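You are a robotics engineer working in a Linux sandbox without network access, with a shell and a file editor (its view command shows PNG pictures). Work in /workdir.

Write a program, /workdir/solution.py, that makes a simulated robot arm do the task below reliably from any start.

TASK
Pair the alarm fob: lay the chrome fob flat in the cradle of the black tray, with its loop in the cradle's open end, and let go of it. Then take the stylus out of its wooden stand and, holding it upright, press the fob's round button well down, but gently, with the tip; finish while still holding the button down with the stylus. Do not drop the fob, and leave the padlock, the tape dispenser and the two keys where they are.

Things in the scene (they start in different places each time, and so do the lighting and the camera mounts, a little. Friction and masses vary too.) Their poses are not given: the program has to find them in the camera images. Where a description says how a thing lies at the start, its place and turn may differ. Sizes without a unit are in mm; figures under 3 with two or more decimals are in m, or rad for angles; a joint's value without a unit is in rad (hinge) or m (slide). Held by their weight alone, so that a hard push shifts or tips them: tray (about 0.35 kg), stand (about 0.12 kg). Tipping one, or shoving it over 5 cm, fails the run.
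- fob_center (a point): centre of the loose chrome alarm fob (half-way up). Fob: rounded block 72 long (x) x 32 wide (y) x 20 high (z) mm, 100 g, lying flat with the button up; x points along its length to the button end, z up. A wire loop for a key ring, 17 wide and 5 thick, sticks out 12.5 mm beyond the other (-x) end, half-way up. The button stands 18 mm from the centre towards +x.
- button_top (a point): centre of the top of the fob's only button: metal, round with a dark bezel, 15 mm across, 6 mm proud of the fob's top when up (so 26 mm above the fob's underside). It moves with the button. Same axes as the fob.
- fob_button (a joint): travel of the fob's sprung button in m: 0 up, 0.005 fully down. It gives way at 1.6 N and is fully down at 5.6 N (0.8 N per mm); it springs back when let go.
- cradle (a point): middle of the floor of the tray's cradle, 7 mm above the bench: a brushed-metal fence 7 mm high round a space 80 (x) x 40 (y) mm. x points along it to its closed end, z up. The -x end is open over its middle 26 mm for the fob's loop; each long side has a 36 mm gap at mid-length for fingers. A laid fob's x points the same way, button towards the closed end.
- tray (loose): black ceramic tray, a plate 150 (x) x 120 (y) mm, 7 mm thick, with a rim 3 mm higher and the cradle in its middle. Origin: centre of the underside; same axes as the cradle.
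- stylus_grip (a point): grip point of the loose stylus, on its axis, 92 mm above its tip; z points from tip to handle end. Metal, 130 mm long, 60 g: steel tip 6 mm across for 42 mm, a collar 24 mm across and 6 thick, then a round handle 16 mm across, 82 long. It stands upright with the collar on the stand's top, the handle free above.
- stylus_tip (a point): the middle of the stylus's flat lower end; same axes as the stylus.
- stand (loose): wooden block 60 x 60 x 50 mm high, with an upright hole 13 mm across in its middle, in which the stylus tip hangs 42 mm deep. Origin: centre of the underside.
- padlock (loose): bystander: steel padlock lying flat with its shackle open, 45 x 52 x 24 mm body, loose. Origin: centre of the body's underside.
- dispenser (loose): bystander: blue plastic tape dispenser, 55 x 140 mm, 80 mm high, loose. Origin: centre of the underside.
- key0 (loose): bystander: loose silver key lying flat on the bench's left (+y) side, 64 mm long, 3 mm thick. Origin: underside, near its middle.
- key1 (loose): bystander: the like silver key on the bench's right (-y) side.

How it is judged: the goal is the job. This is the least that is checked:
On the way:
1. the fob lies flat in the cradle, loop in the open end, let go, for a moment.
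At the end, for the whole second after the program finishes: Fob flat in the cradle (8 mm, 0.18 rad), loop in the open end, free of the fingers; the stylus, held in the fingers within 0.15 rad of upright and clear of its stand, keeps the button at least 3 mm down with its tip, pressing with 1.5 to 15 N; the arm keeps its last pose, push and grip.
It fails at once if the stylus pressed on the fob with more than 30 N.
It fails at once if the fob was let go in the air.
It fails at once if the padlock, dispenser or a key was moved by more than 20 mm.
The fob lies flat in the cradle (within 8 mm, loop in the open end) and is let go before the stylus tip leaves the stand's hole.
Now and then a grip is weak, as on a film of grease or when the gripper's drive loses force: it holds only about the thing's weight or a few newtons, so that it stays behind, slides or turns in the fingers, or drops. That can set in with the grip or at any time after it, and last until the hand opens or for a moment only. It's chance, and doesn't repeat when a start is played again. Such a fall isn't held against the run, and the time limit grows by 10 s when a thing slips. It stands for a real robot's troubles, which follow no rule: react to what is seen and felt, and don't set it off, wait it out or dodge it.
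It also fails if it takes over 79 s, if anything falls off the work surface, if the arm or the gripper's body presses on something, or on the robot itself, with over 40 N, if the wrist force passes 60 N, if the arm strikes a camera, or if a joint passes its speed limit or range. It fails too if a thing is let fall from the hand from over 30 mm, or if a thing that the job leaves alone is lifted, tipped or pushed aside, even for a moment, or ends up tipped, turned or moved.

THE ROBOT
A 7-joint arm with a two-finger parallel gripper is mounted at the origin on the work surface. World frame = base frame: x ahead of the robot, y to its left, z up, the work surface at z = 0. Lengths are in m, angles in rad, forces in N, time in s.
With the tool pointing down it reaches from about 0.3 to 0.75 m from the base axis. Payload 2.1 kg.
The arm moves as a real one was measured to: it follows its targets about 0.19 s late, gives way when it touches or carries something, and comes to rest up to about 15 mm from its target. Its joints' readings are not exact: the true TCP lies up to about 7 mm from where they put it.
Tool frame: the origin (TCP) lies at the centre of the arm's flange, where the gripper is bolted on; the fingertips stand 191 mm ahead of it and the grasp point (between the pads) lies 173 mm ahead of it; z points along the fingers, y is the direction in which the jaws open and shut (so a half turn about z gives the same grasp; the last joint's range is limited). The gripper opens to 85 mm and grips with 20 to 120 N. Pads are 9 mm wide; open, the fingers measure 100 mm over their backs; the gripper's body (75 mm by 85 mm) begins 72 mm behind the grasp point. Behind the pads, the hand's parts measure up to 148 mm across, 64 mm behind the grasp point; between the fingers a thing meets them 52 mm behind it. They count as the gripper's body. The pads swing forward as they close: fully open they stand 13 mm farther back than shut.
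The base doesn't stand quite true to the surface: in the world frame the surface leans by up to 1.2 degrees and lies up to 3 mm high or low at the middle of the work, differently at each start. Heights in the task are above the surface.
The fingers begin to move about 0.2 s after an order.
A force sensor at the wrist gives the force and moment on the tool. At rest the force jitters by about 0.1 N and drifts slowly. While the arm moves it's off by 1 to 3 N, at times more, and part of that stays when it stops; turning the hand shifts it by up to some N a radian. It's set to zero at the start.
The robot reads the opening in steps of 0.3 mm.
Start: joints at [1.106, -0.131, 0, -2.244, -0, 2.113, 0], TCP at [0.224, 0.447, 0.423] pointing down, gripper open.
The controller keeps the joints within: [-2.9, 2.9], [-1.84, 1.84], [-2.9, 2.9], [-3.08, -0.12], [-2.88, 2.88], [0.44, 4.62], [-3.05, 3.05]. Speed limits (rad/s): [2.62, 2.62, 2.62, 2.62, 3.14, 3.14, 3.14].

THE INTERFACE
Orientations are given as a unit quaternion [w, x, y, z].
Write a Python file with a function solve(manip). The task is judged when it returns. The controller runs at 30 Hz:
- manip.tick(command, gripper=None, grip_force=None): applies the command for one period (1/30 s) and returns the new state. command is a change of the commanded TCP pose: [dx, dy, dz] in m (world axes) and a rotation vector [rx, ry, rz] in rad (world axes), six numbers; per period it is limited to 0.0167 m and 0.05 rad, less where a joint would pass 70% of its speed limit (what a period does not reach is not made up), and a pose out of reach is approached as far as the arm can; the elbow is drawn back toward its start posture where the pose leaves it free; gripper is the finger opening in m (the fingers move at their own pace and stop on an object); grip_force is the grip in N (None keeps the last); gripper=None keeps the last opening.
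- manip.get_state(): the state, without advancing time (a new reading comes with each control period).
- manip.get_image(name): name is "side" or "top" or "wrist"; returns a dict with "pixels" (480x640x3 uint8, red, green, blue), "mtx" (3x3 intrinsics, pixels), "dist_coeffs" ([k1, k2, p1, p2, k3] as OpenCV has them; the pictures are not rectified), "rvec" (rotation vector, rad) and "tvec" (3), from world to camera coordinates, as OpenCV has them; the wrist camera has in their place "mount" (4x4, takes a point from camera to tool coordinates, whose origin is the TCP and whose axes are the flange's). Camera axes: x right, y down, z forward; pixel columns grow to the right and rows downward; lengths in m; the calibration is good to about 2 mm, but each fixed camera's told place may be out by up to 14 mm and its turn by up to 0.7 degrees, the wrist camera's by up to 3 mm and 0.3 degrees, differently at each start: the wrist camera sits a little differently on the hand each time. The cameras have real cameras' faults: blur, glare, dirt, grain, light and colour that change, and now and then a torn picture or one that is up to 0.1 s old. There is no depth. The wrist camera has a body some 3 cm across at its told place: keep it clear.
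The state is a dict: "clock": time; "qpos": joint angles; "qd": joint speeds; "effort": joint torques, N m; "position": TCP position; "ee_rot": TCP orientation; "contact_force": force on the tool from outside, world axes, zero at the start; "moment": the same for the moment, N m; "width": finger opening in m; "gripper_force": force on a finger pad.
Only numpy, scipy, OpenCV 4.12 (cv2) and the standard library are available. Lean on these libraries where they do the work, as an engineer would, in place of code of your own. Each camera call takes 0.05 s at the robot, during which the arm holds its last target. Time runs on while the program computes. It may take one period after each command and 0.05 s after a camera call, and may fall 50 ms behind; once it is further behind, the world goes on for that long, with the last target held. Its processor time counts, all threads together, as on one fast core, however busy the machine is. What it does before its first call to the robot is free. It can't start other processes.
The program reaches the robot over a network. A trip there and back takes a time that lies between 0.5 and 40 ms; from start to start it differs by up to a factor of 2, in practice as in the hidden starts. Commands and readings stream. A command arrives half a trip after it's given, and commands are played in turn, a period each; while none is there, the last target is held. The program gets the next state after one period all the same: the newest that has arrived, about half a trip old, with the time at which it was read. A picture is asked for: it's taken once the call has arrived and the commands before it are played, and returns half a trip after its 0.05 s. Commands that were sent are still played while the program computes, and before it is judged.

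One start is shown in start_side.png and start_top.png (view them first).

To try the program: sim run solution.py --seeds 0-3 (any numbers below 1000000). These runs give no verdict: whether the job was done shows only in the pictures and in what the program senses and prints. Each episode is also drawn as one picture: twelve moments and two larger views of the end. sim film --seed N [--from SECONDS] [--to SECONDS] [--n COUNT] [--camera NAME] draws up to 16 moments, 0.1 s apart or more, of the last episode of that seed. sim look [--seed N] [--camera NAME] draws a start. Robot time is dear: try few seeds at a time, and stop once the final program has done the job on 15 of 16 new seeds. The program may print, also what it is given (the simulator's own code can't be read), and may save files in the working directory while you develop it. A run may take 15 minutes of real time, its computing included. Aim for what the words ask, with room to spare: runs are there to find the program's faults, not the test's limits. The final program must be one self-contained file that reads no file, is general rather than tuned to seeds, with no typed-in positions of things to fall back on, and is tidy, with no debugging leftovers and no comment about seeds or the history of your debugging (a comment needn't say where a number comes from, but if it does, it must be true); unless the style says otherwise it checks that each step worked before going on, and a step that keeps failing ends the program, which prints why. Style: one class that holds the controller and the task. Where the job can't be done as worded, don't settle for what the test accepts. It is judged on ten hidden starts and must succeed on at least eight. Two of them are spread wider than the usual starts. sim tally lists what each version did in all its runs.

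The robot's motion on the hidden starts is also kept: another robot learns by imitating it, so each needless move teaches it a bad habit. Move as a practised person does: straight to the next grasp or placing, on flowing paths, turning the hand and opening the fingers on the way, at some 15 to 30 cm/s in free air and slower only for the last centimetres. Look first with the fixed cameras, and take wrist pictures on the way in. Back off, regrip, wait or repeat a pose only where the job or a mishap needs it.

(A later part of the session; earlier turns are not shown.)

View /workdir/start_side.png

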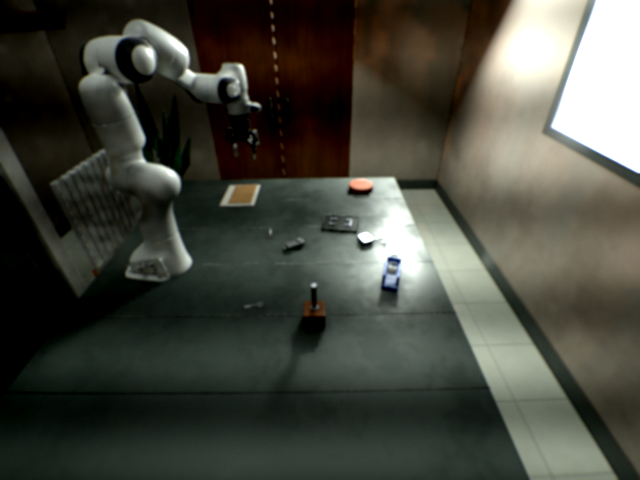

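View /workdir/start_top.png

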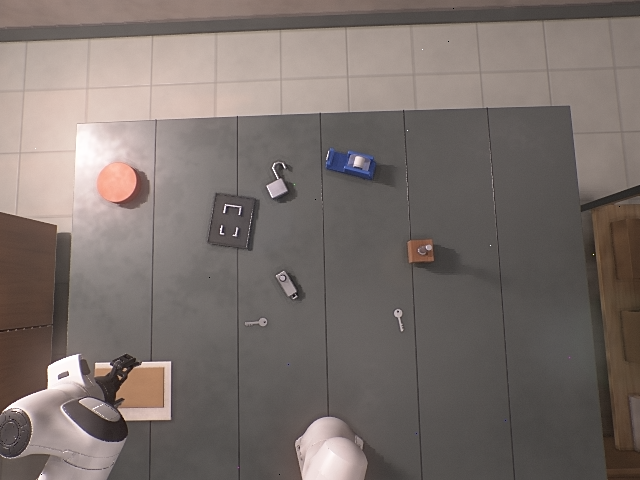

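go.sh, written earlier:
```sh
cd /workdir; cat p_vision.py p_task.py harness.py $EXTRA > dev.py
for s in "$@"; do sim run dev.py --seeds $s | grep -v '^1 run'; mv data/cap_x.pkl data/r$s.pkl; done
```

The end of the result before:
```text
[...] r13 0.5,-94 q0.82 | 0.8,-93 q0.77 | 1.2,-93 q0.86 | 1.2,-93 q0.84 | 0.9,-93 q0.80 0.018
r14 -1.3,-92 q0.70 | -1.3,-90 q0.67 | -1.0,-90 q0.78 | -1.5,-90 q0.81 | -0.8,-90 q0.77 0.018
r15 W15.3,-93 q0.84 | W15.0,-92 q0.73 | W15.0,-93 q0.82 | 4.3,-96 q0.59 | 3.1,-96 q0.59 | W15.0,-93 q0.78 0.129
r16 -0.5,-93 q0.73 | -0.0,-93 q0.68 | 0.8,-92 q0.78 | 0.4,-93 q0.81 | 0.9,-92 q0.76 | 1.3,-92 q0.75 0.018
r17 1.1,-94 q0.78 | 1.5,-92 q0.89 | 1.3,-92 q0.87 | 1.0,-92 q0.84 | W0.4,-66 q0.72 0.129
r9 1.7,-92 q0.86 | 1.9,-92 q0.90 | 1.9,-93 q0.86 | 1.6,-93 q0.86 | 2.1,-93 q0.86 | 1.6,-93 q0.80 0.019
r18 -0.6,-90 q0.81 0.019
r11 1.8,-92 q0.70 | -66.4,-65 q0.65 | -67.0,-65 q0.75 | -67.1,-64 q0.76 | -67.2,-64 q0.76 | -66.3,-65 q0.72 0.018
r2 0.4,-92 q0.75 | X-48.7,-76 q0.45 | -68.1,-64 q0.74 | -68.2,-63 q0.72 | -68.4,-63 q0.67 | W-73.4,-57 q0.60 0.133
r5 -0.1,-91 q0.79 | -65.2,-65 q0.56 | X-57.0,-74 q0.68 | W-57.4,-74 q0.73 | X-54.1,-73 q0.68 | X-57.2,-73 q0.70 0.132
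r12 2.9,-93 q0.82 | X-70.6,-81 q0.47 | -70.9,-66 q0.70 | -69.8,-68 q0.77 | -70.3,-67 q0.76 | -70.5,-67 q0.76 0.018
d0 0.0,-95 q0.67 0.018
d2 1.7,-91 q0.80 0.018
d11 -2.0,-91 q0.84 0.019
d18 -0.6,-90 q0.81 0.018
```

```bash
cd /workdir && wc -l p_vision.py p_task.py && cat p_task.py
```

```bash
cd /workdir && cat p_vision.py; cat t.py; cat go.sh x_drop.py
```

```text
  386 p_vision.py
  796 p_task.py
 1182 total


# ------------------------------------------------------------------------ controller and task

PERIOD = 1 / 30
LAG_TICKS = 6                      # how late the arm follows its targets
PICTURE_AGE = 0.065                # of a picture when the camera call returns
TOOL_FROM_HAND = np.array([[1, 0, 0, 0], [0, -1, 0, 0], [0, 0, -1, 0.173], [0, 0, 0, 1.0]])
HAND_FROM_TOOL = np.linalg.inv(TOOL_FROM_HAND)
XY, Z, TURN = [0, 1], [2], [3, 4, 5]

SPEED, TURN_SPEED, RAMP = 0.26, 1.2, 0.6
WRIST_RANGE = 2.95                 # usable turn of the last joint
WORK_AREA = (0.22, 0.86, -0.60, 0.60)
GRIP, FIRM_GRIP = 50.0, 90.0
FOB_OPENING, SMALL_OPENING = 0.060, 0.050
FOB_WIDTH, HANDLE_WIDTH = 32 * MM, 16 * MM

FOB_GRASP = 21.5 * MM              # grasp point above the fob's underside: fingertips 5 mm up
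FOB_CORE = np.array([(-26, 0, 12), (26, 0, 12)]) * MM    # a rod along it, for what it hides
CRADLE_FLOOR = 7 * MM
BUTTON = np.array([18, 0, 26]) * MM
GRIP_TO_TIP = np.array([0, 0, -92]) * MM
BAND_FRONT = np.array([-8, 0, 32]) * MM
TIP_IN_STAND = 8 * MM
OVER_STYLUS = 0.18                 # grasp point height at which the fingers clear the stylus
FALLEN_TILT = 0.7                  # of the hand when it takes a fallen stylus
FALLEN_REACH = 8 * MM              # how far ahead of the grasp point it then crosses the pads
PRESS_FORCE = 8.0
BUMP_FORCE = 22.0

# The arm: link length, link offset and twist of each joint, and a model of its springiness.
LINKS = [(0, 0.333, 0), (0, 0, -1), (0, 0.316, 1), (0.0825, 0, 1), (-0.0825, 0.384, -1), (0, 0, 1),
         (0.088, 0.107, 1)]
JOINT_STIFFNESS = np.diag([40.0, 30, 50, 25, 35, 25, 10])
TOOL_STIFFNESS = np.diag([750.0] * 3 + [15.0] * 3)
FRICTION = np.array([0, 0.35, 0, 0.95, 0, 0.38, 0])    # N m, made up for in the pitching joints


def arm_jacobian(joints):
    """How the TCP moves and turns with each joint."""
    frame, frames = np.eye(4), []
    for (length, offset, twist), angle in zip(LINKS, joints):
        c, s, flat = np.cos(angle), np.sin(angle), 1 - abs(twist)
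        frame = frame @ [[c, -s, 0, length], [s * flat, c * flat, -twist, -twist * offset],
                         [s * twist, c * twist, flat, flat * offset], [0, 0, 0, 1]]
        frames.append(frame)
    axes, origins = np.array(frames)[:, :3, 2], np.array(frames)[:, :3, 3]
    return np.vstack([np.cross(axes, origins[-1] - origins).T, axes.T])


class FobPairing:
    """Drives the arm along a sum of smooth, overlapping strokes and works through the task.

    A step that goes wrong raises RuntimeError; run() then recovers and tries again.
    """

    def __init__(self, manip):
        self.manip = manip
        self.state = manip.get_state()
        self.hand = self.read_hand()
        self.commanded = self.wanted = self.hand @ HAND_FROM_TOOL
        self.sliding = np.zeros(7)             # which way each joint was last driven, -1 to 1
        self.time = 0.0
        self.goal = pose_of(self.hand)         # where the strokes under way will end
        self.strokes = []
        self.floor = None                      # height the hand is sinking to, if any
        self.sink_limit = self.sink_speed = 0.0
        self.point = np.zeros(3)               # the point of the hand's frame that is steered
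        self.trim, self.error = np.zeros(2), np.zeros(2)
        self.trimming = True
        self.references = deque([self.goal.copy()] * LAG_TICKS, maxlen=LAG_TICKS)
        self.track = deque([(self.state["clock"], self.goal.copy())], maxlen=10)
        self.forces = deque([np.zeros(3)] * 12, maxlen=12)
        self.rest_force = 0.0                  # upward force read just before a touch
        self.bumped_at = -np.inf
        self.left_at = None                    # where the hand last parted from a thing
        self.stylus_stands = True              # None: to be judged by where it was lost
        self.opening, self.grip = None, GRIP
        self.holding = None                    # width of the thing between the fingers
        self.held = None                       # its pose in the hand's frame
        self.gripped = None                    # the stylus's pose there when it was gripped
        self.sightings = []                    # fits of the held stylus since it last slipped
        self.mount_error = np.eye(4)
        self.fob = self.tray = self.stand = self.fob_in_tray = None

    # ---- motion

    def read_hand(self):
        tool = np.eye(4)
        tool[:3, :3] = Rotation.from_quat(self.state["ee_rot"], scalar_first=True).as_matrix()
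        tool[:3, 3] = self.state["position"]
        return tool @ TOOL_FROM_HAND

    def sense(self, state):
        self.state = state
        self.hand = self.read_hand()
        pose = pose_of(self.hand)
        pose[3] = self.track[-1][1][3] + wrap(pose[3] - self.track[-1][1][3])
        self.track.append((state["clock"], pose))

    def force(self):
        """The wrist force, with the spikes of the last few readings taken out."""
        return np.median(list(self.forces)[-5:], axis=0)

    @staticmethod
    def progress(t, duration):
        """Share of a stroke done after time t: smooth ramps with a steady speed between them."""
        ramp = min(RAMP, duration / 2)

        def covered(t):
            u = np.clip(t / ramp, 0, 1)
            return ramp * (u ** 3 - u ** 4 / 2) + np.maximum(t - ramp, 0)

        return (covered(t) - covered(t - duration + ramp)) / (duration - ramp)

    def reference(self):
        self.strokes = [s for s in self.strokes if self.time < s[0] + s[1]]
        return self.goal - sum(step * (1 - self.progress(self.time - start, duration))
                               for start, duration, step in self.strokes)

    def stroke(self, axes, values, duration, delay=0.0):
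        """Add a stroke that brings some axes of the hand's pose to new values."""
        step = np.zeros(6)
        step[axes] = values - self.goal[axes]
        self.goal = self.goal + step
        self.strokes.append((self.time + delay, duration, step))

    def sink(self, floor, limit):
        """Let the hand sink to a height, slowing as it gets there; may be changed on the way."""
        self.floor, self.sink_limit = floor, limit

    def lift(self, height, duration):
        self.floor, self.sink_speed, self.trimming = None, 0.0, True
        self.stroke(Z, self.goal[2] + height, duration)

    def halt(self):
        """Drop all motion under way."""
        self.goal = self.reference()
        self.strokes, self.floor, self.sink_speed = [], None, 0.0

    def remaining(self):
        return max([start + duration - self.time for start, duration, _ in self.strokes], default=0)

    def lead_friction(self, wanted):
        """Move a TCP target ahead by what the joints' friction would keep the arm behind."""
        jacobian = arm_jacobian(self.state["qpos"])
        step = np.linalg.pinv(jacobian, 0.01) @ difference(wanted, self.wanted)
        self.wanted = wanted
        self.sliding += (np.sign(step) - self.sliding) * np.minimum(np.abs(step) / 0.003, 0.2)
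        stiffness = JOINT_STIFFNESS + jacobian.T @ TOOL_STIFFNESS @ jacobian
        lead = jacobian @ np.linalg.solve(stiffness, FRICTION * self.sliding)
        target = wanted.copy()
        target[:3, 3] += lead[:3]
        target[:3, :3] = Rotation.from_rotvec(lead[3:]).as_matrix() @ wanted[:3, :3]
        return target

    def make_up(self):
        """Give back, once the arm is slow and free, motion that its limits have cut off."""
        due = self.references[0]
        step = np.abs(self.references[1] - due) / PERIOD
        if not self.trimming or step[:3].max() > 0.04 or step[3:].max() > 0.1 or self.force()[2] > 2:
            return np.zeros(6)
        error = difference(matrix(due), self.hand)
        usual = np.array([0.012, 0.012, 0.008, 0.04, 0.04, 0.04])
        return 2.5 * PERIOD * beyond(error, usual)

    def tick(self):
        """One control period."""
        self.time += PERIOD
        if self.floor is not None:
            room = max(self.goal[2] - self.floor, 0)
            speed = min(self.sink_limit, np.sqrt(0.2 * room), 6 * room + 0.006)
            self.sink_speed += np.clip(speed - self.sink_speed, -0.4 * PERIOD, 0.25 * PERIOD)
            self.goal[2] -= min(self.sink_speed * PERIOD, room)
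        reference = self.reference()
        target = self.lead_friction(matrix(reference + level(*self.trim, 0)) @ HAND_FROM_TOOL)
        command, self.commanded = difference(target, self.commanded) + self.make_up(), target
        self.sense(self.manip.tick(command, self.opening, self.grip))
        self.forces.append(np.asarray(self.state["contact_force"]))
        if self.trimming:
            self.update_trim()
        self.references.append(reference)
        self.watch()

    def update_trim(self):
        """Near the end of a move, trim out the remaining sideways error by PI control."""
        due = self.references[0]
        slow = np.linalg.norm((self.references[1] - due)[:2]) / PERIOD < 0.05
        error = self.offset_to(due) if slow else np.zeros(2)
        rate = 2.8 * error if slow else -3.0 * self.trim
        self.trim = np.clip(self.trim + PERIOD * rate + 0.25 * (error - self.error), -0.015, 0.015)
        self.error = error

    def watch(self):
        """Tighten a grip that weakens; break off if the thing is lost or the hand bumps."""
        if self.holding:
            if self.state["width"] > self.holding - 5 * MM:
                self.left_at = self.hand[:3, 3].copy()
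            if self.state["gripper_force"] < 0.65 * GRIP:
                self.grip = FIRM_GRIP
            if self.state["width"] < self.holding / 4:
                self.holding = None
                raise RuntimeError("it slipped out of the fingers")
        if np.linalg.norm(self.force()) > BUMP_FORCE and self.time > self.bumped_at + 1.5:
            self.bumped_at = self.time
            self.halt()
            self.goal[:3] += 0.5 * (self.hand[:3, 3] - self.goal[:3]).clip(-0.018, 0.018)
            raise RuntimeError("the hand bumped into something")

    def offset_to(self, pose):
        """How far the steered point still has to go sideways to be as in the given pose."""
        return (apply(matrix(pose), self.point) - apply(self.hand, self.point))[:2]

    def wait(self, seconds):
        for _ in range(round(seconds / PERIOD)):
            self.tick()

    def wait_until(self, done, seconds):
        for _ in range(round(seconds / PERIOD)):
            if done():
                return
            self.tick()

    def travel(self, pose, delay=0.0, mind_stylus=True):
        """Plan a straight move to a pose, arching over the standing stylus if it is in the way."""
        start = self.goal.copy()
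        duration = RAMP + max(np.linalg.norm(pose[:3] - start[:3]) / SPEED,
                              np.linalg.norm(pose[3:] - start[3:]) / TURN_SPEED, 0.2)
        times = np.arange(0, duration, PERIOD)
        path = start[:2] + self.progress(times, duration)[:, None] * (pose[:2] - start[:2])
        gaps = np.linalg.norm(path - self.stand[:2], axis=1)
        near = times[gaps < min(0.105, gaps[0] - 0.005)]
        if mind_stylus and len(near):
            top = max(self.stand[2] + OVER_STYLUS + (0.01 if self.holding else 0), pose[2])
            if start[2] < top:
                rise = RAMP + (top - start[2]) / SPEED
                delay = max(delay, rise - near[0])
                self.stroke(Z, top, delay + near[0])
            else:
                self.stroke(Z, top, max(near[-1] + 0.2, 0.8), delay)
            if pose[2] < top:
                fall = max(RAMP + (top - pose[2]) / SPEED, duration - near[-1] + 0.2)
                self.stroke(Z, pose[2], fall, delay + near[-1] - 0.2)
        else:
            self.stroke(Z, pose[2], duration, delay)
        self.stroke(XY + TURN, pose[XY + TURN], duration, delay)

    def arrive(self, drop, on_the_way=None):
        """Run the planned move until it curves into a descent by drop and is slow enough to look."""
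        self.wait(self.remaining() - 0.45)
        self.sink(self.goal[2] - drop, 0.1)
        self.wait(0.1)
        if on_the_way:
            on_the_way()
        self.wait(self.remaining() - 0.05)

    def reachable_yaw(self, yaw, place):
        """The yaw nearest to the given one that the last joint allows at a place."""
        bearing = np.arctan2(place[1], place[0])
        return np.clip(yaw, bearing - WRIST_RANGE, bearing + WRIST_RANGE)

    def home_in(self, measure, gate, tolerance, name):
        """Steer by wrist pictures to the pose that measure(search) gives, staying gate above it.

        Returns that pose as soon as two pictures agree on it.
        """
        seen, search = [], 0.025
        for _ in range(9):
            pose = measure(search)
            if pose is None:
                search = min(search + 0.01, 0.05)
                self.wait(0.15)
                continue
            search = 0.02
            pose[3] = self.reachable_yaw(self.goal[3] + wrap(pose[3] - self.goal[3]), pose)
            agreeing = [p for p in seen[-2:]
                        if np.linalg.norm((p - pose)[:3] * (1, 1, 0.5)) < tolerance]
            seen.append(pose)
            if agreeing:
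                pose = (3 * pose + agreeing[-1]) / 4
            step = np.abs(pose - self.goal)
            duration = 0.35 + max(np.linalg.norm(step[:2]) / 0.08, step[3:].max() / 0.6)
            self.stroke(XY + TURN, pose[XY + TURN], duration)
            if self.goal[2] < pose[2] + gate - 6 * MM:
                self.stroke(Z, pose[2] + gate, 0.5)
            self.sink(pose[2] + gate, 0.09)
            if agreeing:
                return pose
            self.wait(max(duration, 0.4) if len(seen) == 1 else 0.2)
        raise RuntimeError(f"the wrist camera doesn't show the {name} clearly")

    def descend(self, z, speed, threshold, gate=np.inf, tolerance=np.inf):
        """Sink to z, passing the height gate only when lined up to within tolerance.

        Ends early, and returns True, when the hand is pushed up with threshold newtons.
        """
        self.rest_force, waited, passed = np.median(self.forces, axis=0)[2], 0.0, False
        while self.force()[2] - self.rest_force < threshold:
            if self.goal[2] <= z + 0.5 * MM:
                return False
            if not passed:
                self.rest_force = np.median(self.forces, axis=0)[2]
                lined_up = np.linalg.norm(self.offset_to(self.goal)) < tolerance * (1 + waited / 2)
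                at_gate = self.goal[2] < gate + 3 * MM
                passed = lined_up and at_gate
                waited += PERIOD * at_gate
                if waited > 2.5:
                    raise RuntimeError("the arm can't line up")
                self.sink(z if lined_up else gate, speed)
            self.tick()
        return True

    def rest_here(self):
        """Stop a descent that has met something and take most of the push off."""
< truncated lines 319-489 >
...le, the right way round, and note where."""
        for _ in range(2):
            world, _ = self.wrist_views()
            if not self.sight_tray(world, 0.008):
                continue
            seat = matrix(self.tray) @ matrix(level(0, 0, CRADLE_FLOOR))
            pose, found = fit_edges(world, FOB, pose_of(seat), (0.005, 0.005, 0.001, 0.1, 0.03, 0.03),
                                    0.008, SMALL_TURNS)
            x, y, _, yaw, pitch, roll = pose_of(np.linalg.inv(seat) @ matrix(pose))
            self.note("check", [x, y, _, yaw, pitch, roll], found)  #DBG
            if (found > 0.55 and abs(x) < 5.5 * MM and abs(y) + 0.03 * abs(yaw) < 5.5 * MM
                    and np.hypot(pitch, roll) < 0.1):
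                self.fob, self.fob_in_tray = pose, level(x, y, CRADLE_FLOOR, yaw)
                return True
        return False

    def seat_fob(self, first):
        """First half of the job; a later try goes on from wherever the fob is now."""
        if self.holding is None:
            if not first and self.refind_fob():
                return
            self.pick_fob(first)
        self.lay_fob()
        if not self.fob_is_seated():
            raise RuntimeError("the fob doesn't lie in the cradle")

    def look_down_on(self, spot, height, opening):
        """Open the empty hand and raise it over a spot; returns the view from there."""
        self.opening, self.point = opening, np.zeros(3)
        self.wait(0.3)
        self.lift(np.clip(height - self.goal[2], 0, 0.05), 0.7)
        self.travel(level(*spot[:2], height, self.reachable_yaw(self.goal[3], spot)), 0.4)
        self.wait(self.remaining() + 0.25)
        return self.wrist_views()[0]

    def search(self, model, world, spot, floor):
        """Look for a thing near a spot in a wrist view, or else from above with the arm aside."""
        reach = 0.14 + model.templates.half * CELL
        area = spot[0] - reach, spot[0] + reach, spot[1] - reach, spot[1] + reach
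        pose, found = fit_either_way(world, model, find(world, model, area, floor)[0], 0.01)
        self.note("search", pose, found)  #DBG
        if found > 0.7:
            return pose
        bearing = np.arctan2(spot[1], spot[0])
        bearing -= 0.6 * np.sign(bearing)
        aside = 0.4 * np.array([np.cos(bearing), np.sin(bearing)])
        self.travel(level(*aside, 0.24, self.reachable_yaw(self.goal[3], aside)))
        self.wait(self.remaining() + 0.2)
        pose, match = find(self.top_view(), model, WORK_AREA, floor)
        self.note("search top", pose, match)  #DBG
        if match < 0.45:
            raise RuntimeError("no camera shows it lying as it can be picked up")
        return pose

    def refind_fob(self):
        """Find the fob again after a mishap; True if it turns out to lie in the cradle."""
        spot = self.fob if self.left_at is None else self.left_at
        world = self.look_down_on(spot, self.fob[2] + 0.14, FOB_OPENING)
        self.fob = self.search(FOB, world, spot, self.fob[2])
        return np.linalg.norm((self.fob - self.tray)[:2]) < 0.02 and self.fob_is_seated()

    # ---- the stylus

    def reach_stylus(self):
        """Bring the open fingers round the handle of the standing stylus."""
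        yaw = self.reachable_yaw(self.goal[3], self.stand)

        def measure(search):
            world, _ = self.wrist_views()
            stand, found = fit_edges(world, STAND, level(*self.stand[:4]), ON_BENCH, search, SMALL_TURNS)
            self.note("stand", stand, found)  #DBG
            if found < 0.55:
                return None
            self.stand = stand
            stylus, found = fit_edges(world, STYLUS, stand + level(0, 0, TIP_IN_STAND),
                                      (0.002, 0.002, 0.001, 1e-4, 0.015, 0.015), 0.004)
            self.note("stylus", stylus, found)  #DBG
            return level(*apply(matrix(stylus), -GRIP_TO_TIP), yaw) if found > 0.6 else None

        self.opening = SMALL_OPENING
        self.lift(np.clip(self.stand[2] + OVER_STYLUS - self.goal[2], 0, 0.035), 0.7)
        self.travel(level(*self.stand[:2], self.stand[2] + OVER_STYLUS + 0.02, yaw), 0.35)
        self.arrive(0.035)
        grasp = self.home_in(measure, 0.035, 1.5 * MM, "stylus in its stand")
        if self.descend(grasp[2] - 4 * MM, 0.06, 5.0, grasp[2] + 0.008, 3 * MM):
            self.rest_here()
        self.wait_until(lambda: np.linalg.norm(self.offset_to(self.goal)) < 1.6 * MM, 1.5)
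        self.note("sgrasp", self.hand[:3, 3] - grasp[:3], 1)  #DBG

    def sight_held_stylus(self, own):
        """Measure how the stylus sits in the fingers; False if it can't be made out."""
        def attempt(spread, slides, turns):
            pose, found = fit_edges(own, HELD_STYLUS, self.gripped, spread, 0.0,
                                    slips(self.gripped, slides, turns))
            _, band = fit_edges(own, HANDLE_BAND, pose, [3e-4] * 3 + [1e-3] * 3)
            self.note("heldS", np.r_[pose, apply(matrix(pose), GRIP_TO_TIP), band], found)  #DBG
            across, _, along = apply(np.linalg.inv(matrix(pose)), np.zeros(3))
            between_pads = abs(across) < 14 * MM and -45 * MM < along < 60 * MM
            return pose if between_pads and (found > 0.72 or (found > 0.45 and band > 0.5)) else None

        pose = attempt((0.0015, 0.001, 0.003, 1e-4, 0.03, 0.008), np.arange(-12, 12.5, 1.5) * MM,
                       np.arange(-2, 3) * 0.02)
        if pose is None:
            pose = attempt((0.003, 0.001, 0.05, 1e-4, 0.3, 0.008),
                           np.arange(-48, 32, 2) * MM, np.arange(-10, 11) * 0.03)
        if pose is None:
            return False
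        # The band shows any slip plainly. While it stays put, the fits are of one and the same pose.
        now, before = project(own, [apply(matrix(p), BAND_FRONT) for p in (pose, self.held)])
        if np.linalg.norm(now - before) > 3.0:
            self.sightings = []
        self.sightings.append(pose)
        self.held = np.median(self.sightings, axis=0)
        self.point = apply(matrix(self.held), GRIP_TO_TIP)
        return True

    def grip_stylus(self, pose):
        self.close_on(HANDLE_WIDTH, "stylus")
        self.held, self.gripped, self.sightings = pose, pose, []
        self.point = apply(matrix(pose), GRIP_TO_TIP)

    def set_back(self, z):
        """Break off a lift that began at height z, set the stylus down and let go."""
        self.halt()
        self.wait(0.4)
        if self.descend(z, 0.05, 3.0):
            self.rest_here()
        self.open_to(SMALL_OPENING)
        self.trimming = True

    def draw_stylus(self):
        """Grip the stylus and lift it out of the hole; if it stays behind, take a new grip."""
        z = self.goal[2]
        for _ in range(3):
            self.grip_stylus(np.zeros(6))
            self.halt()
            self.stroke(Z, z + 0.098, 1.25)
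            self.wait(0.6)
            self.sight_held_stylus(self.wrist_views()[1])
            self.trimming = True
            if self.held[2] > -12 * MM:
                return
            print(f"{self.state['clock']:.1f} s: the stylus stays behind; taking a new grip")
            self.set_back(z)
            self.descend(z, 0.04, 5.0)
        raise RuntimeError("the stylus keeps sliding in the fingers")

    def reach_fallen_stylus(self):
        """Reach for the lying stylus with the hand tilted, so that the opposite tilt stands it up."""
        bench = (self.tray[2] + self.stand[2]) / 2
        world = self.look_down_on(self.left_at, bench + 0.22, SMALL_OPENING)
        stylus = self.search(LYING_STYLUS, world, self.left_at, bench)

        def grasp():
            pose = np.array([0, 0, 0, stylus[3], FALLEN_TILT, 0])
            grip_point = apply(matrix(level(*stylus[:4])), (27 * MM, 0, 10 * MM))
            pose[:3] = grip_point + apply(matrix(pose), (0, 0, FALLEN_REACH))
            return pose

        def measure(search):
            pose, found = fit_edges(self.wrist_views()[0], LYING_STYLUS, level(*stylus[:4]),
                                    (0.02, 0.02, 0.004, 0.1, 0.02, 1e-4), search, SMALL_TURNS)
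            self.note("lying", pose, found)  #DBG
            if found < 0.6:
                return None
            stylus[:] = pose
            return grasp()

        above = grasp() + level(0, 0, 0.11)
        bearing = np.arctan2(above[1], above[0])
        above[3] = self.reachable_yaw(bearing + wrap(above[3] - bearing), above)
        self.travel(above)
        self.arrive(0.03)
        self.wait(0.3)
        low = self.home_in(measure, 0.04, 3 * MM, "fallen stylus")[2]
        if not self.descend(low + 0.012, 0.07, 4.0, low + 0.025, 4 * MM):
            self.descend(low - 0.015, 0.03, 3.0)
        self.rest_here()

    def raise_fallen_stylus(self):
        """Grip and lift the lying stylus; put it back unless it is seen to sit as expected."""
        z = self.goal[2]
        self.grip_stylus(np.array([0, 0, -FALLEN_REACH, 0, np.pi / 2 - FALLEN_TILT, 0]))
        self.lift(0.15, 1.4)
        self.wait(0.8)
        if not any(self.sight_held_stylus(self.wrist_views()[1]) for _ in range(2)):
            self.set_back(z)
            raise RuntimeError("the stylus doesn't sit in the fingers as it should")

    def upright_over(self, spot, yaw):
        """The hand's pose with the stylus upright and its tip on a spot."""
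        pose = level(0, 0, 0, yaw)
        pose[4] = -beyond(self.held[4], 0.03)
        pose[:3] = spot - apply(matrix(pose) @ matrix(self.held), GRIP_TO_TIP)
        return pose

    def push(self, lowest, ticks):
        """Regulate the downward push until it has been right for some ticks; returns it."""
        steady = 0
        for _ in range(150):
            push = self.force()[2] - self.rest_force
            steady = steady + 1 if abs(push - PRESS_FORCE) < 1.3 else 0
            if steady == ticks:
                return push
            step = PERIOD * np.clip(0.004 * (PRESS_FORCE - push), -0.025, 0.025)
            self.goal[2] = max(self.goal[2] - step, lowest)
            self.tick()
        raise RuntimeError("the push on the button doesn't settle")

    def press_button(self):
        """Carry the stylus to the button, press it down and check the result."""
        button = apply(matrix(self.fob), BUTTON)
        yaw, hover = self.reachable_yaw(self.goal[3], button), 0.068
        if abs(self.held[4]) > 0.5:
            # A much tilted hand leans sideways, away from the wrist's singular pose, and comes in
            # low, which keeps the fob in the picture.
            bearing = np.arctan2(button[1], button[0])
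            yaw, hover = bearing + np.copysign(1.25, yaw - bearing), 0.05

        def measure(search):
            world, own = self.wrist_views()
            self.sight_held_stylus(own)
            hand_hides, ends = world.hidden, apply(matrix(self.fob), FOB_CORE)
            world.hidden = lambda p: hand_hides(p) | behind_rod(p, world.eye, *ends, 0.014)
            tray, found = fit_edges(world, TRAY, self.tray, (0.01, 0.01, 0.0012, 0.03, 0.008, 0.008),
                                    search / 2)
            self.note("tray2", tray, found)  #DBG
            if found < 0.6:
                return None
            world.hidden = hand_hides
            self.fob = pose_of(matrix(tray) @ matrix(self.fob_in_tray))
            pose, found = fit_edges(world, FOB, self.fob, (0.002, 0.002, 0.0007, 0.03, 0.005, 0.005),
                                    0.004)
            self.note("fob2", np.r_[pose, (pose - self.fob)[:3]], found)  #DBG
            if found > 0.6:
                self.fob = pose
            return self.upright_over(apply(matrix(self.fob), BUTTON), yaw)

        self.travel(self.upright_over(button + (0, 0, hover), yaw), 0.05, mind_stylus=False)
        self.arrive(0.034, lambda: self.sight_held_stylus(self.wrist_views()[1]))
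        touch = self.home_in(measure, 0.012, 1.5 * MM, "button")[2]
        # Leave room for the arm's give, and for a weakly held stylus sliding up to its collar.
        lowest = touch + min(self.held[2], 0) - 0.058
        if not self.descend(lowest, 0.028, 2.5, touch + 0.005, 2 * MM):
            raise RuntimeError("the stylus met nothing")
        self.halt()
        contact = self.hand[2, 3]
        self.push(lowest, 7)
        self.trimming = False
        self.sight_held_stylus(self.wrist_views()[1])
        push = self.push(lowest, 3)
        lean = np.arccos(np.clip((self.hand @ matrix(self.held))[2, 2], -1, 1))
        miss = np.linalg.norm((apply(self.hand, self.point) - apply(matrix(self.fob), BUTTON))[:2])
        self.note("press", np.r_[apply(self.hand, self.point) - apply(matrix(self.fob), BUTTON), contact - self.hand[2, 3], lean], push)  #DBG
        if contact - self.hand[2, 3] < 1.2 * MM:
            raise RuntimeError("the button didn't give way")
        if lean > 0.12 or miss > 6.5 * MM:
            raise RuntimeError(f"the stylus leans {lean:.2f} rad, {miss / MM:.1f} mm off the button's centre")
        print(f"Done: the button is held down with {push:.1f} N, the tip {miss / MM:.1f} mm off its "
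              f"centre, leaning {lean:.2f} rad.")

    def fetch_stylus(self):
        """Take the stylus from where it most likely is; if it isn't there, try the other place next."""
        if self.gripped is None:
            self.stylus_stands = True
        elif self.stylus_stands is None:
            self.stylus_stands = np.linalg.norm(self.left_at[:2] - self.stand[:2]) < 0.015
        stands, self.stylus_stands = self.stylus_stands, not self.stylus_stands
        if stands:
            self.reach_stylus()
        else:
            self.reach_fallen_stylus()
        self.stylus_stands, self.left_at = None, self.hand[:3, 3].copy()
        if stands:
            self.draw_stylus()
        else:
            self.raise_fallen_stylus()

    def use_stylus(self, first):
        """Second half of the job; a later try goes on from wherever the stylus is now."""
        if self.holding and not first:
            self.lift(max(self.hand[2, 3] - self.goal[2], 0) + 0.02, 0.6)
            self.wait(0.4)
        else:
            self.fetch_stylus()
        self.press_button()

    # ---- the whole job

    def note(self, tag, pose, found):  #DBG
        print(f"{self.state['clock']:.2f} {tag} {np.round(np.array(pose) * 1e3, 1).tolist()} {found:.2f}")  #DBG
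  #DBG
    def run(self):
        self.survey()
        for step in (self.seat_fob, self.use_stylus):
            for attempt in range(4):
                try:
                    step(first=attempt == 0)
                    break
                except RuntimeError as mishap:
                    print(f"{self.state['clock']:.1f} s, {step.__name__}: {mishap}")
                    self.halt()
            else:
                raise RuntimeError(f"{step.__name__} keeps failing")


def solve(manip):
    try:
        FobPairing(manip).run()
    except RuntimeError as reason:
        print("Stopped:", reason)
```

```text
"""Pair the alarm fob: lay it in the cradle, then hold its button down with the stylus.

The top camera finds the things roughly. On the way in to each of them the wrist camera fits an
edge model to it, and the hand's path is corrected while it moves. Setting down and pressing end
on the wrist force.

A pose is [x, y, z, yaw, pitch, roll] in m and rad. The hand's frame has its origin at the grasp
point, x along the tool's x and z towards the wrist, so it is level when the fingers point down.
"""
from collections import deque
from types import SimpleNamespace

import cv2
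import numpy as np
from scipy.spatial.transform import Rotation

cv2.setNumThreads(1)

MM = 0.001


# ---------------------------------------------------------------------------------- geometry

def wrap(angle):
    return (angle + np.pi) % (2 * np.pi) - np.pi


def matrix(pose):
    """4x4 transform of a pose."""
    frame = np.eye(4)
    frame[:3, :3] = Rotation.from_euler("ZYX", pose[3:]).as_matrix()
    frame[:3, 3] = pose[:3]
    return frame


def pose_of(frame):
    return np.r_[frame[:3, 3], Rotation.from_matrix(frame[:3, :3]).as_euler("ZYX")]


def apply(frame, points):
    return np.asarray(points) @ frame[:3, :3].T + frame[:3, 3]


def level(x, y, z, yaw=0.0):
    return np.array([x, y, z, yaw, 0.0, 0.0])


def difference(new, old):
    """The shift and rotation vector that take one frame to another."""
    return np.r_[new[:3, 3] - old[:3, 3], Rotation.from_matrix(new[:3, :3] @ old[:3, :3].T).as_rotvec()]


def slips(pose, slides, turns):
    """The changes of a held thing's pose when it turns between the pads and slides along its z."""
    return [np.array([slide * np.sin(pose[4] + turn), 0, slide * np.cos(pose[4] + turn), 0, turn, 0])
            for slide in slides for turn in turns]


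def beyond(value, band):
    """The part of a value that lies outside plus or minus band."""
    return value - np.clip(value, -band, band)


# ------------------------------------------------------------------------------ edge models
# One row per edge point: position, direction, polarity and slack (how far off it may appear).
# Polarity +1: brighter to the left of the direction, seen from above; -1: darker; 0: either.

def polyline(corners, polarity, slack, step=3.0):
    """Edge points along straight lines; all lengths in mm."""
    rows = []
    corners = np.array(corners, float)
    for a, b in zip(corners, corners[1:]):
        length = np.linalg.norm(b - a)
        count = max(1, round(length / step))
        for share in (np.arange(count) + 0.5) / count:
            rows.append([*(a + share * (b - a)) * MM, *(b - a) / length, polarity, slack * MM])
    return np.array(rows)


def rectangle(x0, x1, y0, y1, z, polarity, slack, step=3.0):
    corners = [(x0, y0, z), (x1, y0, z), (x1, y1, z), (x0, y1, z), (x0, y0, z)]
    return polyline(corners, polarity, slack, step)


def circle(x, z, radius, polarity, slack, count=24, span=2 * np.pi):
    """A level circle, or the arc of it that faces the wrist camera in the hand's frame."""
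    angles = np.pi + 0.23 + np.linspace(-span / 2, span / 2, count + 1)
    radius = radius / np.cos(span / count / 2)
    corners = [(x + radius * np.cos(a), radius * np.sin(a), z) for a in angles]
    return polyline(corners, polarity, slack, step=np.inf)


def mirrored(edges):
    """The edges together with their mirror image in y."""
    return np.vstack([edges, edges * [1, -1, 1, -1, 1, -1, 1, 1]])


def grey(pixels):
    return cv2.cvtColor(pixels, cv2.COLOR_RGB2GRAY)


def blue(pixels):
    return pixels[..., 2].copy()


def woodiness(pixels):
    red, blue_part = pixels[..., 0], pixels[..., 2]
    return 255 * (red - blue_part) / (red + blue_part + 30)


def behind_rod(points, eye, start, end, radius):
    """Which points a rod from start to end hides from the eye."""
    shares = np.linspace(0, 1, 30)[:, None]
    centres = np.asarray(start) + shares * np.subtract(end, start) - eye
    rays = points - eye
    distance = np.linalg.norm(rays, axis=1, keepdims=True)
    along = rays / distance @ centres.T
    return np.any((along < distance) & ((centres ** 2).sum(1) - along ** 2 < radius ** 2), axis=1)


def stand_hides(points, eye):
    """All but the stand's outline against the bench, and what lies behind the stylus."""
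    on_side = np.abs(points[:, :2]) > 29.9 * MM
    faces_eye = np.any(on_side & (np.sign(points[:, :2]) * eye[:2] > 30 * MM), axis=1)
    return ((faces_eye == (points[:, 2] > MM))
            | behind_rod(points, eye, (0, 0, 64 * MM), (0, 0, 138 * MM), 9 * MM))


def stylus_hides(points, eye):
    """What lies behind the handle."""
    return (points[:, 2] < 125 * MM) & behind_rod(points, eye, (0, 0, 54 * MM), (0, 0, 125 * MM), 8 * MM)


def collar_hides(points, eye):
    """What the held stylus's collar hides of its tip."""
    collar = (0, 0, -47 * MM)
    return (points[:, 2] < -52 * MM) & behind_rod(points, eye, collar, collar, 11.5 * MM)


def thing(edges, colour=grey, hides=None):
    """A model: its edges, the mix of colours they show best in, and which it hides itself."""
    return SimpleNamespace(edges=np.vstack(edges), colour=colour, hides=hides)


# Origins: the middle of the underside for fob, tray and stand; the tip for the stylus.
FOB = thing([
    circle(18, 26, 7.4, 1, 0.25),
    circle(18, 20.5, 10.0, -1, 0.25),
    rectangle(-34.5, 34.5, -14.5, 14.5, 19, 1, 1.0),
    polyline([(-40, 8, 11), (-48, 8, 11), (-48, -8, 11), (-40, -8, 11)], 1, 0.5, 2),
    polyline([(-40, -4, 11), (-44, -4, 11), (-44, 4, 11), (-40, 4, 11)], 1, 0.5, 2)])
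TRAY = thing([
    mirrored(polyline([(45, 0, 14), (45, 25, 14), (18, 25, 14), (18, 20, 14), (40, 20, 14),
                       (40, 0, 14)], 1, 0.3)),
    mirrored(polyline([(-18, 25, 14), (-45, 25, 14), (-45, 13, 14), (-40, 13, 14),
                       (-40, 20, 14), (-18, 20, 14), (-18, 25, 14)], 1, 0.3)),
    rectangle(-75, 75, -60, 60, 10, 0, 0.7, 10)])
STAND = thing([rectangle(-30, 30, -30, 30, 50, 1, 0.4), rectangle(-30, 30, -30, 30, 0, 1, 0.5),
               circle(0, 56, 11.8, -1, 0.9)], woodiness, stand_hides)
STYLUS = thing([circle(0, 130, 7.9, 1, 0.3), circle(0, 48, 11.8, 1, 0.5)], blue, stylus_hides)
# The stylus between the fingers as the wrist camera sees it, and the dark band near the end of
# its handle; origin at the grip point.
HANDLE_BAND = thing([circle(0, 34, 7.8, 1, 0.3, 12, 2.4), circle(0, 30, 7.8, -1, 0.3, 12, 2.4)])
HELD_STYLUS = thing([
    HANDLE_BAND.edges,
    circle(0, 38, 7.6, 0, 0.3, 8, 2.0) * [-1, -1, 1, -1, -1, 1, 1, 1],
    circle(0, -44, 11.5, 1, 0.4, 16, 3.8),
    circle(0, -44, 7.8, 1, 0.4, 8, 2.4),
    circle(0, -50, 11.5, 0, 0.6, 8, 2.2),
    circle(0, -92, 2.9, 0, 0.3, 8, 3.0),
    polyline([(0.7, -2.9, -92), (0.7, -2.9, -56)], 0, 0.3),
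    polyline([(-0.7, 2.9, -92), (-0.7, 2.9, -56)], 0, 0.3)], blue, collar_hides)
# A fallen stylus; origin on the bench below its middle, x towards the handle's end.
LYING_STYLUS = thing([
    mirrored(polyline([(65, 0, 8), (65, 7.5, 8), (-17, 7.5, 12)], 0, 0.7, 4)),
    mirrored(polyline([(-17, 8, 12), (-17, 11.5, 12), (-23, 11.5, 12), (-23, 3.5, 12)], 0, 0.7, 1.5)),
    mirrored(polyline([(-23, 2.8, 12), (-65, 2.8, 14), (-65, 0, 14)], 0, 0.5, 4)),
    polyline([(57, -5, 15), (57, 5, 15)], 1, 0.5, 1.2),
    polyline([(61, 5, 15), (61, -5, 15)], 1, 0.5, 1.2)])
# The outline of the fully open fingers, in the hand's frame.
FINGERS = thing([mirrored(np.vstack([
    polyline([(5.7, -43.4, 36.8), (4.5, -42.7, -5)], 0, 0.4),
    polyline([(4.5, -42.7, -5), (-4.5, -42.7, -5), (-3.2, -50, -6.4)], 0, 0.3, 1.5),
    polyline([(-3.2, -50, -6.4), (-3.5, -49.9, 3.4)], 0, 0.4),
    polyline([(-7.2, -50.4, 10.6), (-6.4, -51.2, 45.4)], 0, 0.4),
    polyline([(-6.2, -51.1, 18.4), (-5.6, -55, 17.2), (-5.7, -57.1, 21.6), (-5.9, -57, 37.5)],
             0, 0.3, 1.5)]))])


# ----------------------------------------------------------------------------------- vision

ON_BENCH = (0.02, 0.02, 0.01, 0.1, 0.012, 0.012)    # how far off a rough pose on the bench may be
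SMALL_TURNS = [level(0, 0, 0, a) for a in (-0.06, 0.0, 0.06)]
CELL = 2 * MM                                       # of the maps that are searched for things


def make_view(image, to_camera):
    """A picture with the transform that takes points into its camera's frame."""
    return SimpleNamespace(pixels=image["pixels"], mtx=np.asarray(image["mtx"], float),
                           dist=np.asarray(image["dist_coeffs"], float), to_camera=to_camera,
                           eye=np.linalg.inv(to_camera)[:3, 3], hidden=None)


def project(view, points):
    return cv2.projectPoints(apply(view.to_camera, points), np.zeros(3), np.zeros(3),
                             view.mtx, view.dist)[0][:, 0]


def sample(image, spots):
    return cv2.remap(image, spots.astype(np.float32), None, cv2.INTER_LINEAR)


def gradients(image, blur):
    image = cv2.GaussianBlur(image, (0, 0), blur)
    return cv2.Sobel(image, cv2.CV_32F, 1, 0) / 8, cv2.Sobel(image, cv2.CV_32F, 0, 1) / 8


def fit_edges(view, model, guess, spread, search=0.0, variants=(0.0,)):
    """Fit a model's pose to a picture; returns the pose and the share of its edges found.

    spread says how far each part of the guess may be off, search how far to look for the thing
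    sideways, and variants which changes to the guess to try.
    """
    guess, spread = np.array(guess, float), np.array(spread, float)
    pose, edges = guess.copy(), model.edges
    height, width = view.pixels.shape[:2]

    def outline(pose):
        frame = matrix(pose)
        spots = project(view, apply(frame, edges[:, :3]))
        along = project(view, apply(frame, edges[:, :3] + MM * edges[:, 3:6])) - spots
        along /= np.linalg.norm(along, axis=1, keepdims=True) + 1e-9
        return spots, np.c_[along[:, 1], -along[:, 0]]

    def motion(pose, spots):
        """How the spots move with each part of the pose."""
        moved = [project(view, apply(matrix(pose + d), edges[:, :3])) for d in np.eye(6) * 1e-4]
        return np.stack([(m - spots) / 1e-4 for m in moved], axis=-1)

    def strength(field, spots, normals):
        slope = (sample(field[0], spots) * normals[:, :1] + sample(field[1], spots) * normals[:, 1:])
        return np.where(edges[:, 6:7] == 0, np.abs(slope), slope * edges[:, 6:7])

    # Keep the edges that can be seen, and the part of the picture around them.
    spots, _ = outline(pose)
    keep = np.all((spots > 4) & (spots < [width - 4, height - 4]), axis=1)
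    if view.hidden is not None:
        keep &= ~view.hidden(apply(matrix(pose), edges[:, :3]))
    if model.hides is not None:
        keep &= ~model.hides(edges[:, :3], apply(np.linalg.inv(matrix(pose)), view.eye))
    if keep.sum() < 15:
        return pose, 0.0
    edges, spots = edges[keep], spots[keep]
    scale = view.mtx[0, 0] / apply(view.to_camera @ matrix(pose), edges[:, :3])[:, 2].mean()
    margin = search * scale + (25 if len(variants) < 10 else 120)
    low = np.maximum(spots.min(0) - margin, 0).astype(int)
    high = np.minimum(spots.max(0) + margin, [width, height]).astype(int)
    image = model.colour(view.pixels[low[1]:high[1], low[0]:high[0]].astype(np.float32))

    # Coarse: the variant and the shift in the picture that lay most edges on gradients.
    if search or len(variants) > 1:
        field = gradients(image, 1.8)
        size = cv2.magnitude(*field)
        size += 3 * np.median(size[::4, ::4]) + 0.2
        field = field[0] / size, field[1] / size
        steps = 2.5 * np.arange(-int(search * scale / 2.5), int(search * scale / 2.5) + 1)
        shifts = np.stack(np.meshgrid(steps, steps), axis=-1).reshape(-1, 2).astype(np.float32)
        trials = []
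        for variant in variants:
            trial = pose + variant
            spots, normals = outline(trial)
            score = strength(field, (spots - low).astype(np.float32)[:, None] + shifts,
                             normals.astype(np.float32)).mean(0)
            trials.append((score.max(), trial, spots, shifts[score.argmax()]))
        _, pose, spots, shift = max(trials, key=lambda trial: trial[0])
        pose[:2] += np.linalg.solve(motion(pose, spots)[:, :, :2].mean(0), shift)

    # Fine: find each edge along its normal, then solve for the pose by robust least squares.
    field = gradients(image, 0.9)
    noise = 2.5 * np.median(cv2.magnitude(*field)[::4, ::4]) + 0.3
    slack = edges[:, 7] * scale
    # Two more unknowns: bright parts bloom, and a rounded edge shows further in or out.
    swell = np.c_[edges[:, 6] * 0.7, (edges[:, 7] >= MM) * 1.5 * slack]
    stiffness = np.r_[spread ** -2, 1, 1]
    for reach in (6.0, 4.0, 2.5, 2.0):
        spots, normals = outline(pose)
        window = reach + slack
        offsets = np.linspace(-1, 1, 25) * window[:, None]
        profile = strength(field, spots[:, None] - low + offsets[..., None] * normals[:, None],
                           normals)
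        rated = np.sqrt(np.maximum(profile, 0)) * (1 - 0.4 * np.linspace(-1, 1, 25) ** 2)
        peaks = (profile[:, 1:-1] >= profile[:, :-2]) & (profile[:, 1:-1] > profile[:, 2:])
        rows, best = np.arange(len(edges)), (rated[:, 1:-1] * peaks).argmax(1) + 1
        before, peak, after = (profile[rows, best + k] for k in (-1, 0, 1))
        found = peaks[rows, best - 1] & (peak > noise)
        fraction = 0.5 * (before - after) / np.minimum(before - 2 * peak + after, -1e-6)
        miss = offsets[rows, best] + np.clip(fraction, -1, 1) * window / 12
        jacobian = np.c_[np.einsum("ni,nij->nj", normals, motion(pose, spots)), swell]
        change = np.zeros(8)
        for _ in range(5):
            left = miss - jacobian @ change
            weight = found / (slack ** 2 + left ** 2) / 3
            change = np.linalg.solve(jacobian.T * weight @ jacobian + np.diag(stiffness),
                                     jacobian.T * weight @ miss + stiffness * np.r_[guess - pose, 0, 0])
        pose = pose + change[:6]
    left = miss - jacobian @ change
    if DEBUG is not None: DEBUG.append((edges, spots, normals, miss, left, found, scale))  #DBG
    return pose, float(np.mean(found & (np.abs(left) < 0.5 + 1.5 * slack)))
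DEBUG = None  #DBG


def fit_either_way(view, model, guess, search):
    """Fit a thing that has fallen, trying it both ways round."""
    spread = (0.02, 0.02, 0.005, 0.1, 0.04, 0.04)
    return max((fit_edges(view, model, level(*guess[:3], guess[3] + turn), spread, search, SMALL_TURNS)
                for turn in (0, np.pi)), key=lambda fit: fit[1])


def box(x, y, length, width):
    return (np.abs(x) < length / 2) & (np.abs(y) < width / 2)


def fob_pattern(x, y):
    radius = np.hypot(x - 18, y)
    body = box(x, y, 72, 32) + 0.7 * (box(x + 42, y, 12.5, 17) & ~box(x + 40, y, 8, 8))
    return np.where(radius < 7.5, 1.4, np.where(radius < 11, -0.8, body))


def tray_pattern(x, y):
    fence = box(x, y, 90, 50) & ~box(x, y, 80, 40) & (np.abs(x) > 18) & ((x > 0) | (np.abs(y) > 13))
    return fence - 0.25 * box(x, y, 150, 120)


def stand_pattern(x, y):
    return box(x, y, 60, 60) - 0.7 * (np.hypot(x, y) < 12)


def stylus_pattern(x, y):
    return ((box(x - 24, y, 82, 12) | box(x + 20, y, 6, 22) | box(x + 44, y, 42, 5))
            - 1.5 * box(x - 59, y, 4, 16))


def detail(plan):
    return cv2.GaussianBlur(plan, (0, 0), 0.7) - cv2.GaussianBlur(plan, (0, 0), 6)


def templates(pattern, height, half, yaws, prepare):
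    """A pattern (a function of x and y in mm, seen at some height) drawn at each yaw."""
    x, y = np.meshgrid(*[(np.arange(-4 * half, 4 * half + 4) - 1.5) * CELL / MM / 4] * 2)
    drawn = [pattern(np.cos(a) * x + np.sin(a) * y, np.cos(a) * y - np.sin(a) * x) for a in yaws]
    return SimpleNamespace(height=height, half=half, yaws=yaws, images=[
        prepare(cv2.resize(d.astype(np.float32), (2 * half + 1,) * 2, interpolation=cv2.INTER_AREA))
        for d in drawn])


FOB.templates = templates(fob_pattern, 20 * MM, 27, np.arange(36) * np.pi / 18, detail)
TRAY.templates = templates(tray_pattern, 14 * MM, 35, np.arange(40) * np.pi / 20, detail)
STAND.templates = templates(stand_pattern, 50 * MM, 30, np.arange(9) * np.pi / 18, np.copy)
LYING_STYLUS.templates = templates(stylus_pattern, 12 * MM, 38, np.arange(72) * np.pi / 36, detail)


def plan_view(view, area, z):
    """The picture as a map of the level z; area is (x0, x1, y0, y1), columns run along x."""
    to_cells = np.array([[CELL, 0, area[0]], [0, CELL, area[2]], [0, 0, z], [0, 0, 1]])
    size = int((area[1] - area[0]) / CELL), int((area[3] - area[2]) / CELL)
    maps = cv2.initUndistortRectifyMap(view.mtx, view.dist, np.linalg.inv(view.to_camera[:3] @ to_cells),
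                                       np.eye(3), size, cv2.CV_32FC1)
    return cv2.remap(view.pixels, *maps, cv2.INTER_LINEAR,
                     borderMode=cv2.BORDER_REPLICATE).astype(np.float32)


def find(view, model, area, floor=0.0):
    """Search an area for a thing that stands at height floor; returns its pose and the match."""
    plan = plan_view(view, area, floor + model.templates.height)
    if model.colour is woodiness:
        plan = cv2.GaussianBlur((plan[..., 0] - plan[..., 2]) / (plan.sum(2) + 60), (0, 0), 1)
    else:
        plan = detail(plan.mean(2))
    bank = model.templates
    scores = np.array([cv2.matchTemplate(plan, t, cv2.TM_CCOEFF_NORMED) for t in bank.images])
    k, row, column = np.unravel_index(scores.argmax(), scores.shape)
    near = scores[:, max(row - 1, 0):row + 2, max(column - 1, 0):column + 2].max(axis=(1, 2))
    before, peak, after = near.take([k - 1, k, k + 1], mode="wrap")
    yaw = bank.yaws[k] + bank.yaws[1] * 0.5 * (before - after) / min(before - 2 * peak + after, -1e-6)
    return level(area[0] + (column + bank.half) * CELL, area[2] + (row + bank.half) * CELL,
                 floor, wrap(yaw)), float(peak)
exec(open('p_vision.py').read()+open('p_task.py').read())
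import pickle,time
for s in ['r%d'%i for i in (114,1,3,4,6,7,8,10,13,14,15,16,17,9,18,11,2,5,12)]+['d0','d2','d11','d18']:
    d=pickle.load(open(f'data/{s}.pkl','rb')); o=FobPairing.__new__(FobPairing); N=[]; o.note=lambda *a:N.append(a)
    out=[]; o.sightings=[]
    for p in [p for p in d['pics'] if p[3]<.02][:6]:
        if not hasattr(p[1][1],'hidden'): p[1][1].hidden=None
        o.gripped=np.array([0,0,-.008,0,np.pi/2-.7,0]) if abs(p[2][-1][1][4])>.4 or (s in('r2','r5','r11','r12') and out) else np.zeros(6)
        if not out: o.held=o.gripped
        N.clear(); t=time.time(); ok=o.sight_held_stylus(p[1][1]); out.append('%s%.1f,%.0f q%.2f'%('' if ok and len(N)==1 else 'W' if ok else 'X',N[-1][1][6]*1e3,N[-1][1][8]*1e3,N[-1][2]))
    print(s,' | '.join(out),round(time.time()-t,3))
cd /workdir; cat p_vision.py p_task.py harness.py $EXTRA > dev.py
for s in "$@"; do sim run dev.py --seeds $s | grep -v '^1 run'; mv data/cap_x.pkl data/r$s.pkl; done

_tick1, _n = FobPairing.tick, dict(done=False,k=0)
def _tick(self):
    if not _n['done'] and self.holding == HANDLE_WIDTH and np.linalg.norm(self.hand[:2,3]-self.stand[:2]) > DROP_AT:
        _n['k'] += 1; self.opening = 0.026 if _n['k'] < 7 else 0.0
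        _n['done'] = _n['k'] >= 7
    _tick1(self)
FobPairing.tick = _tick
DROP_AT = 0.08
```

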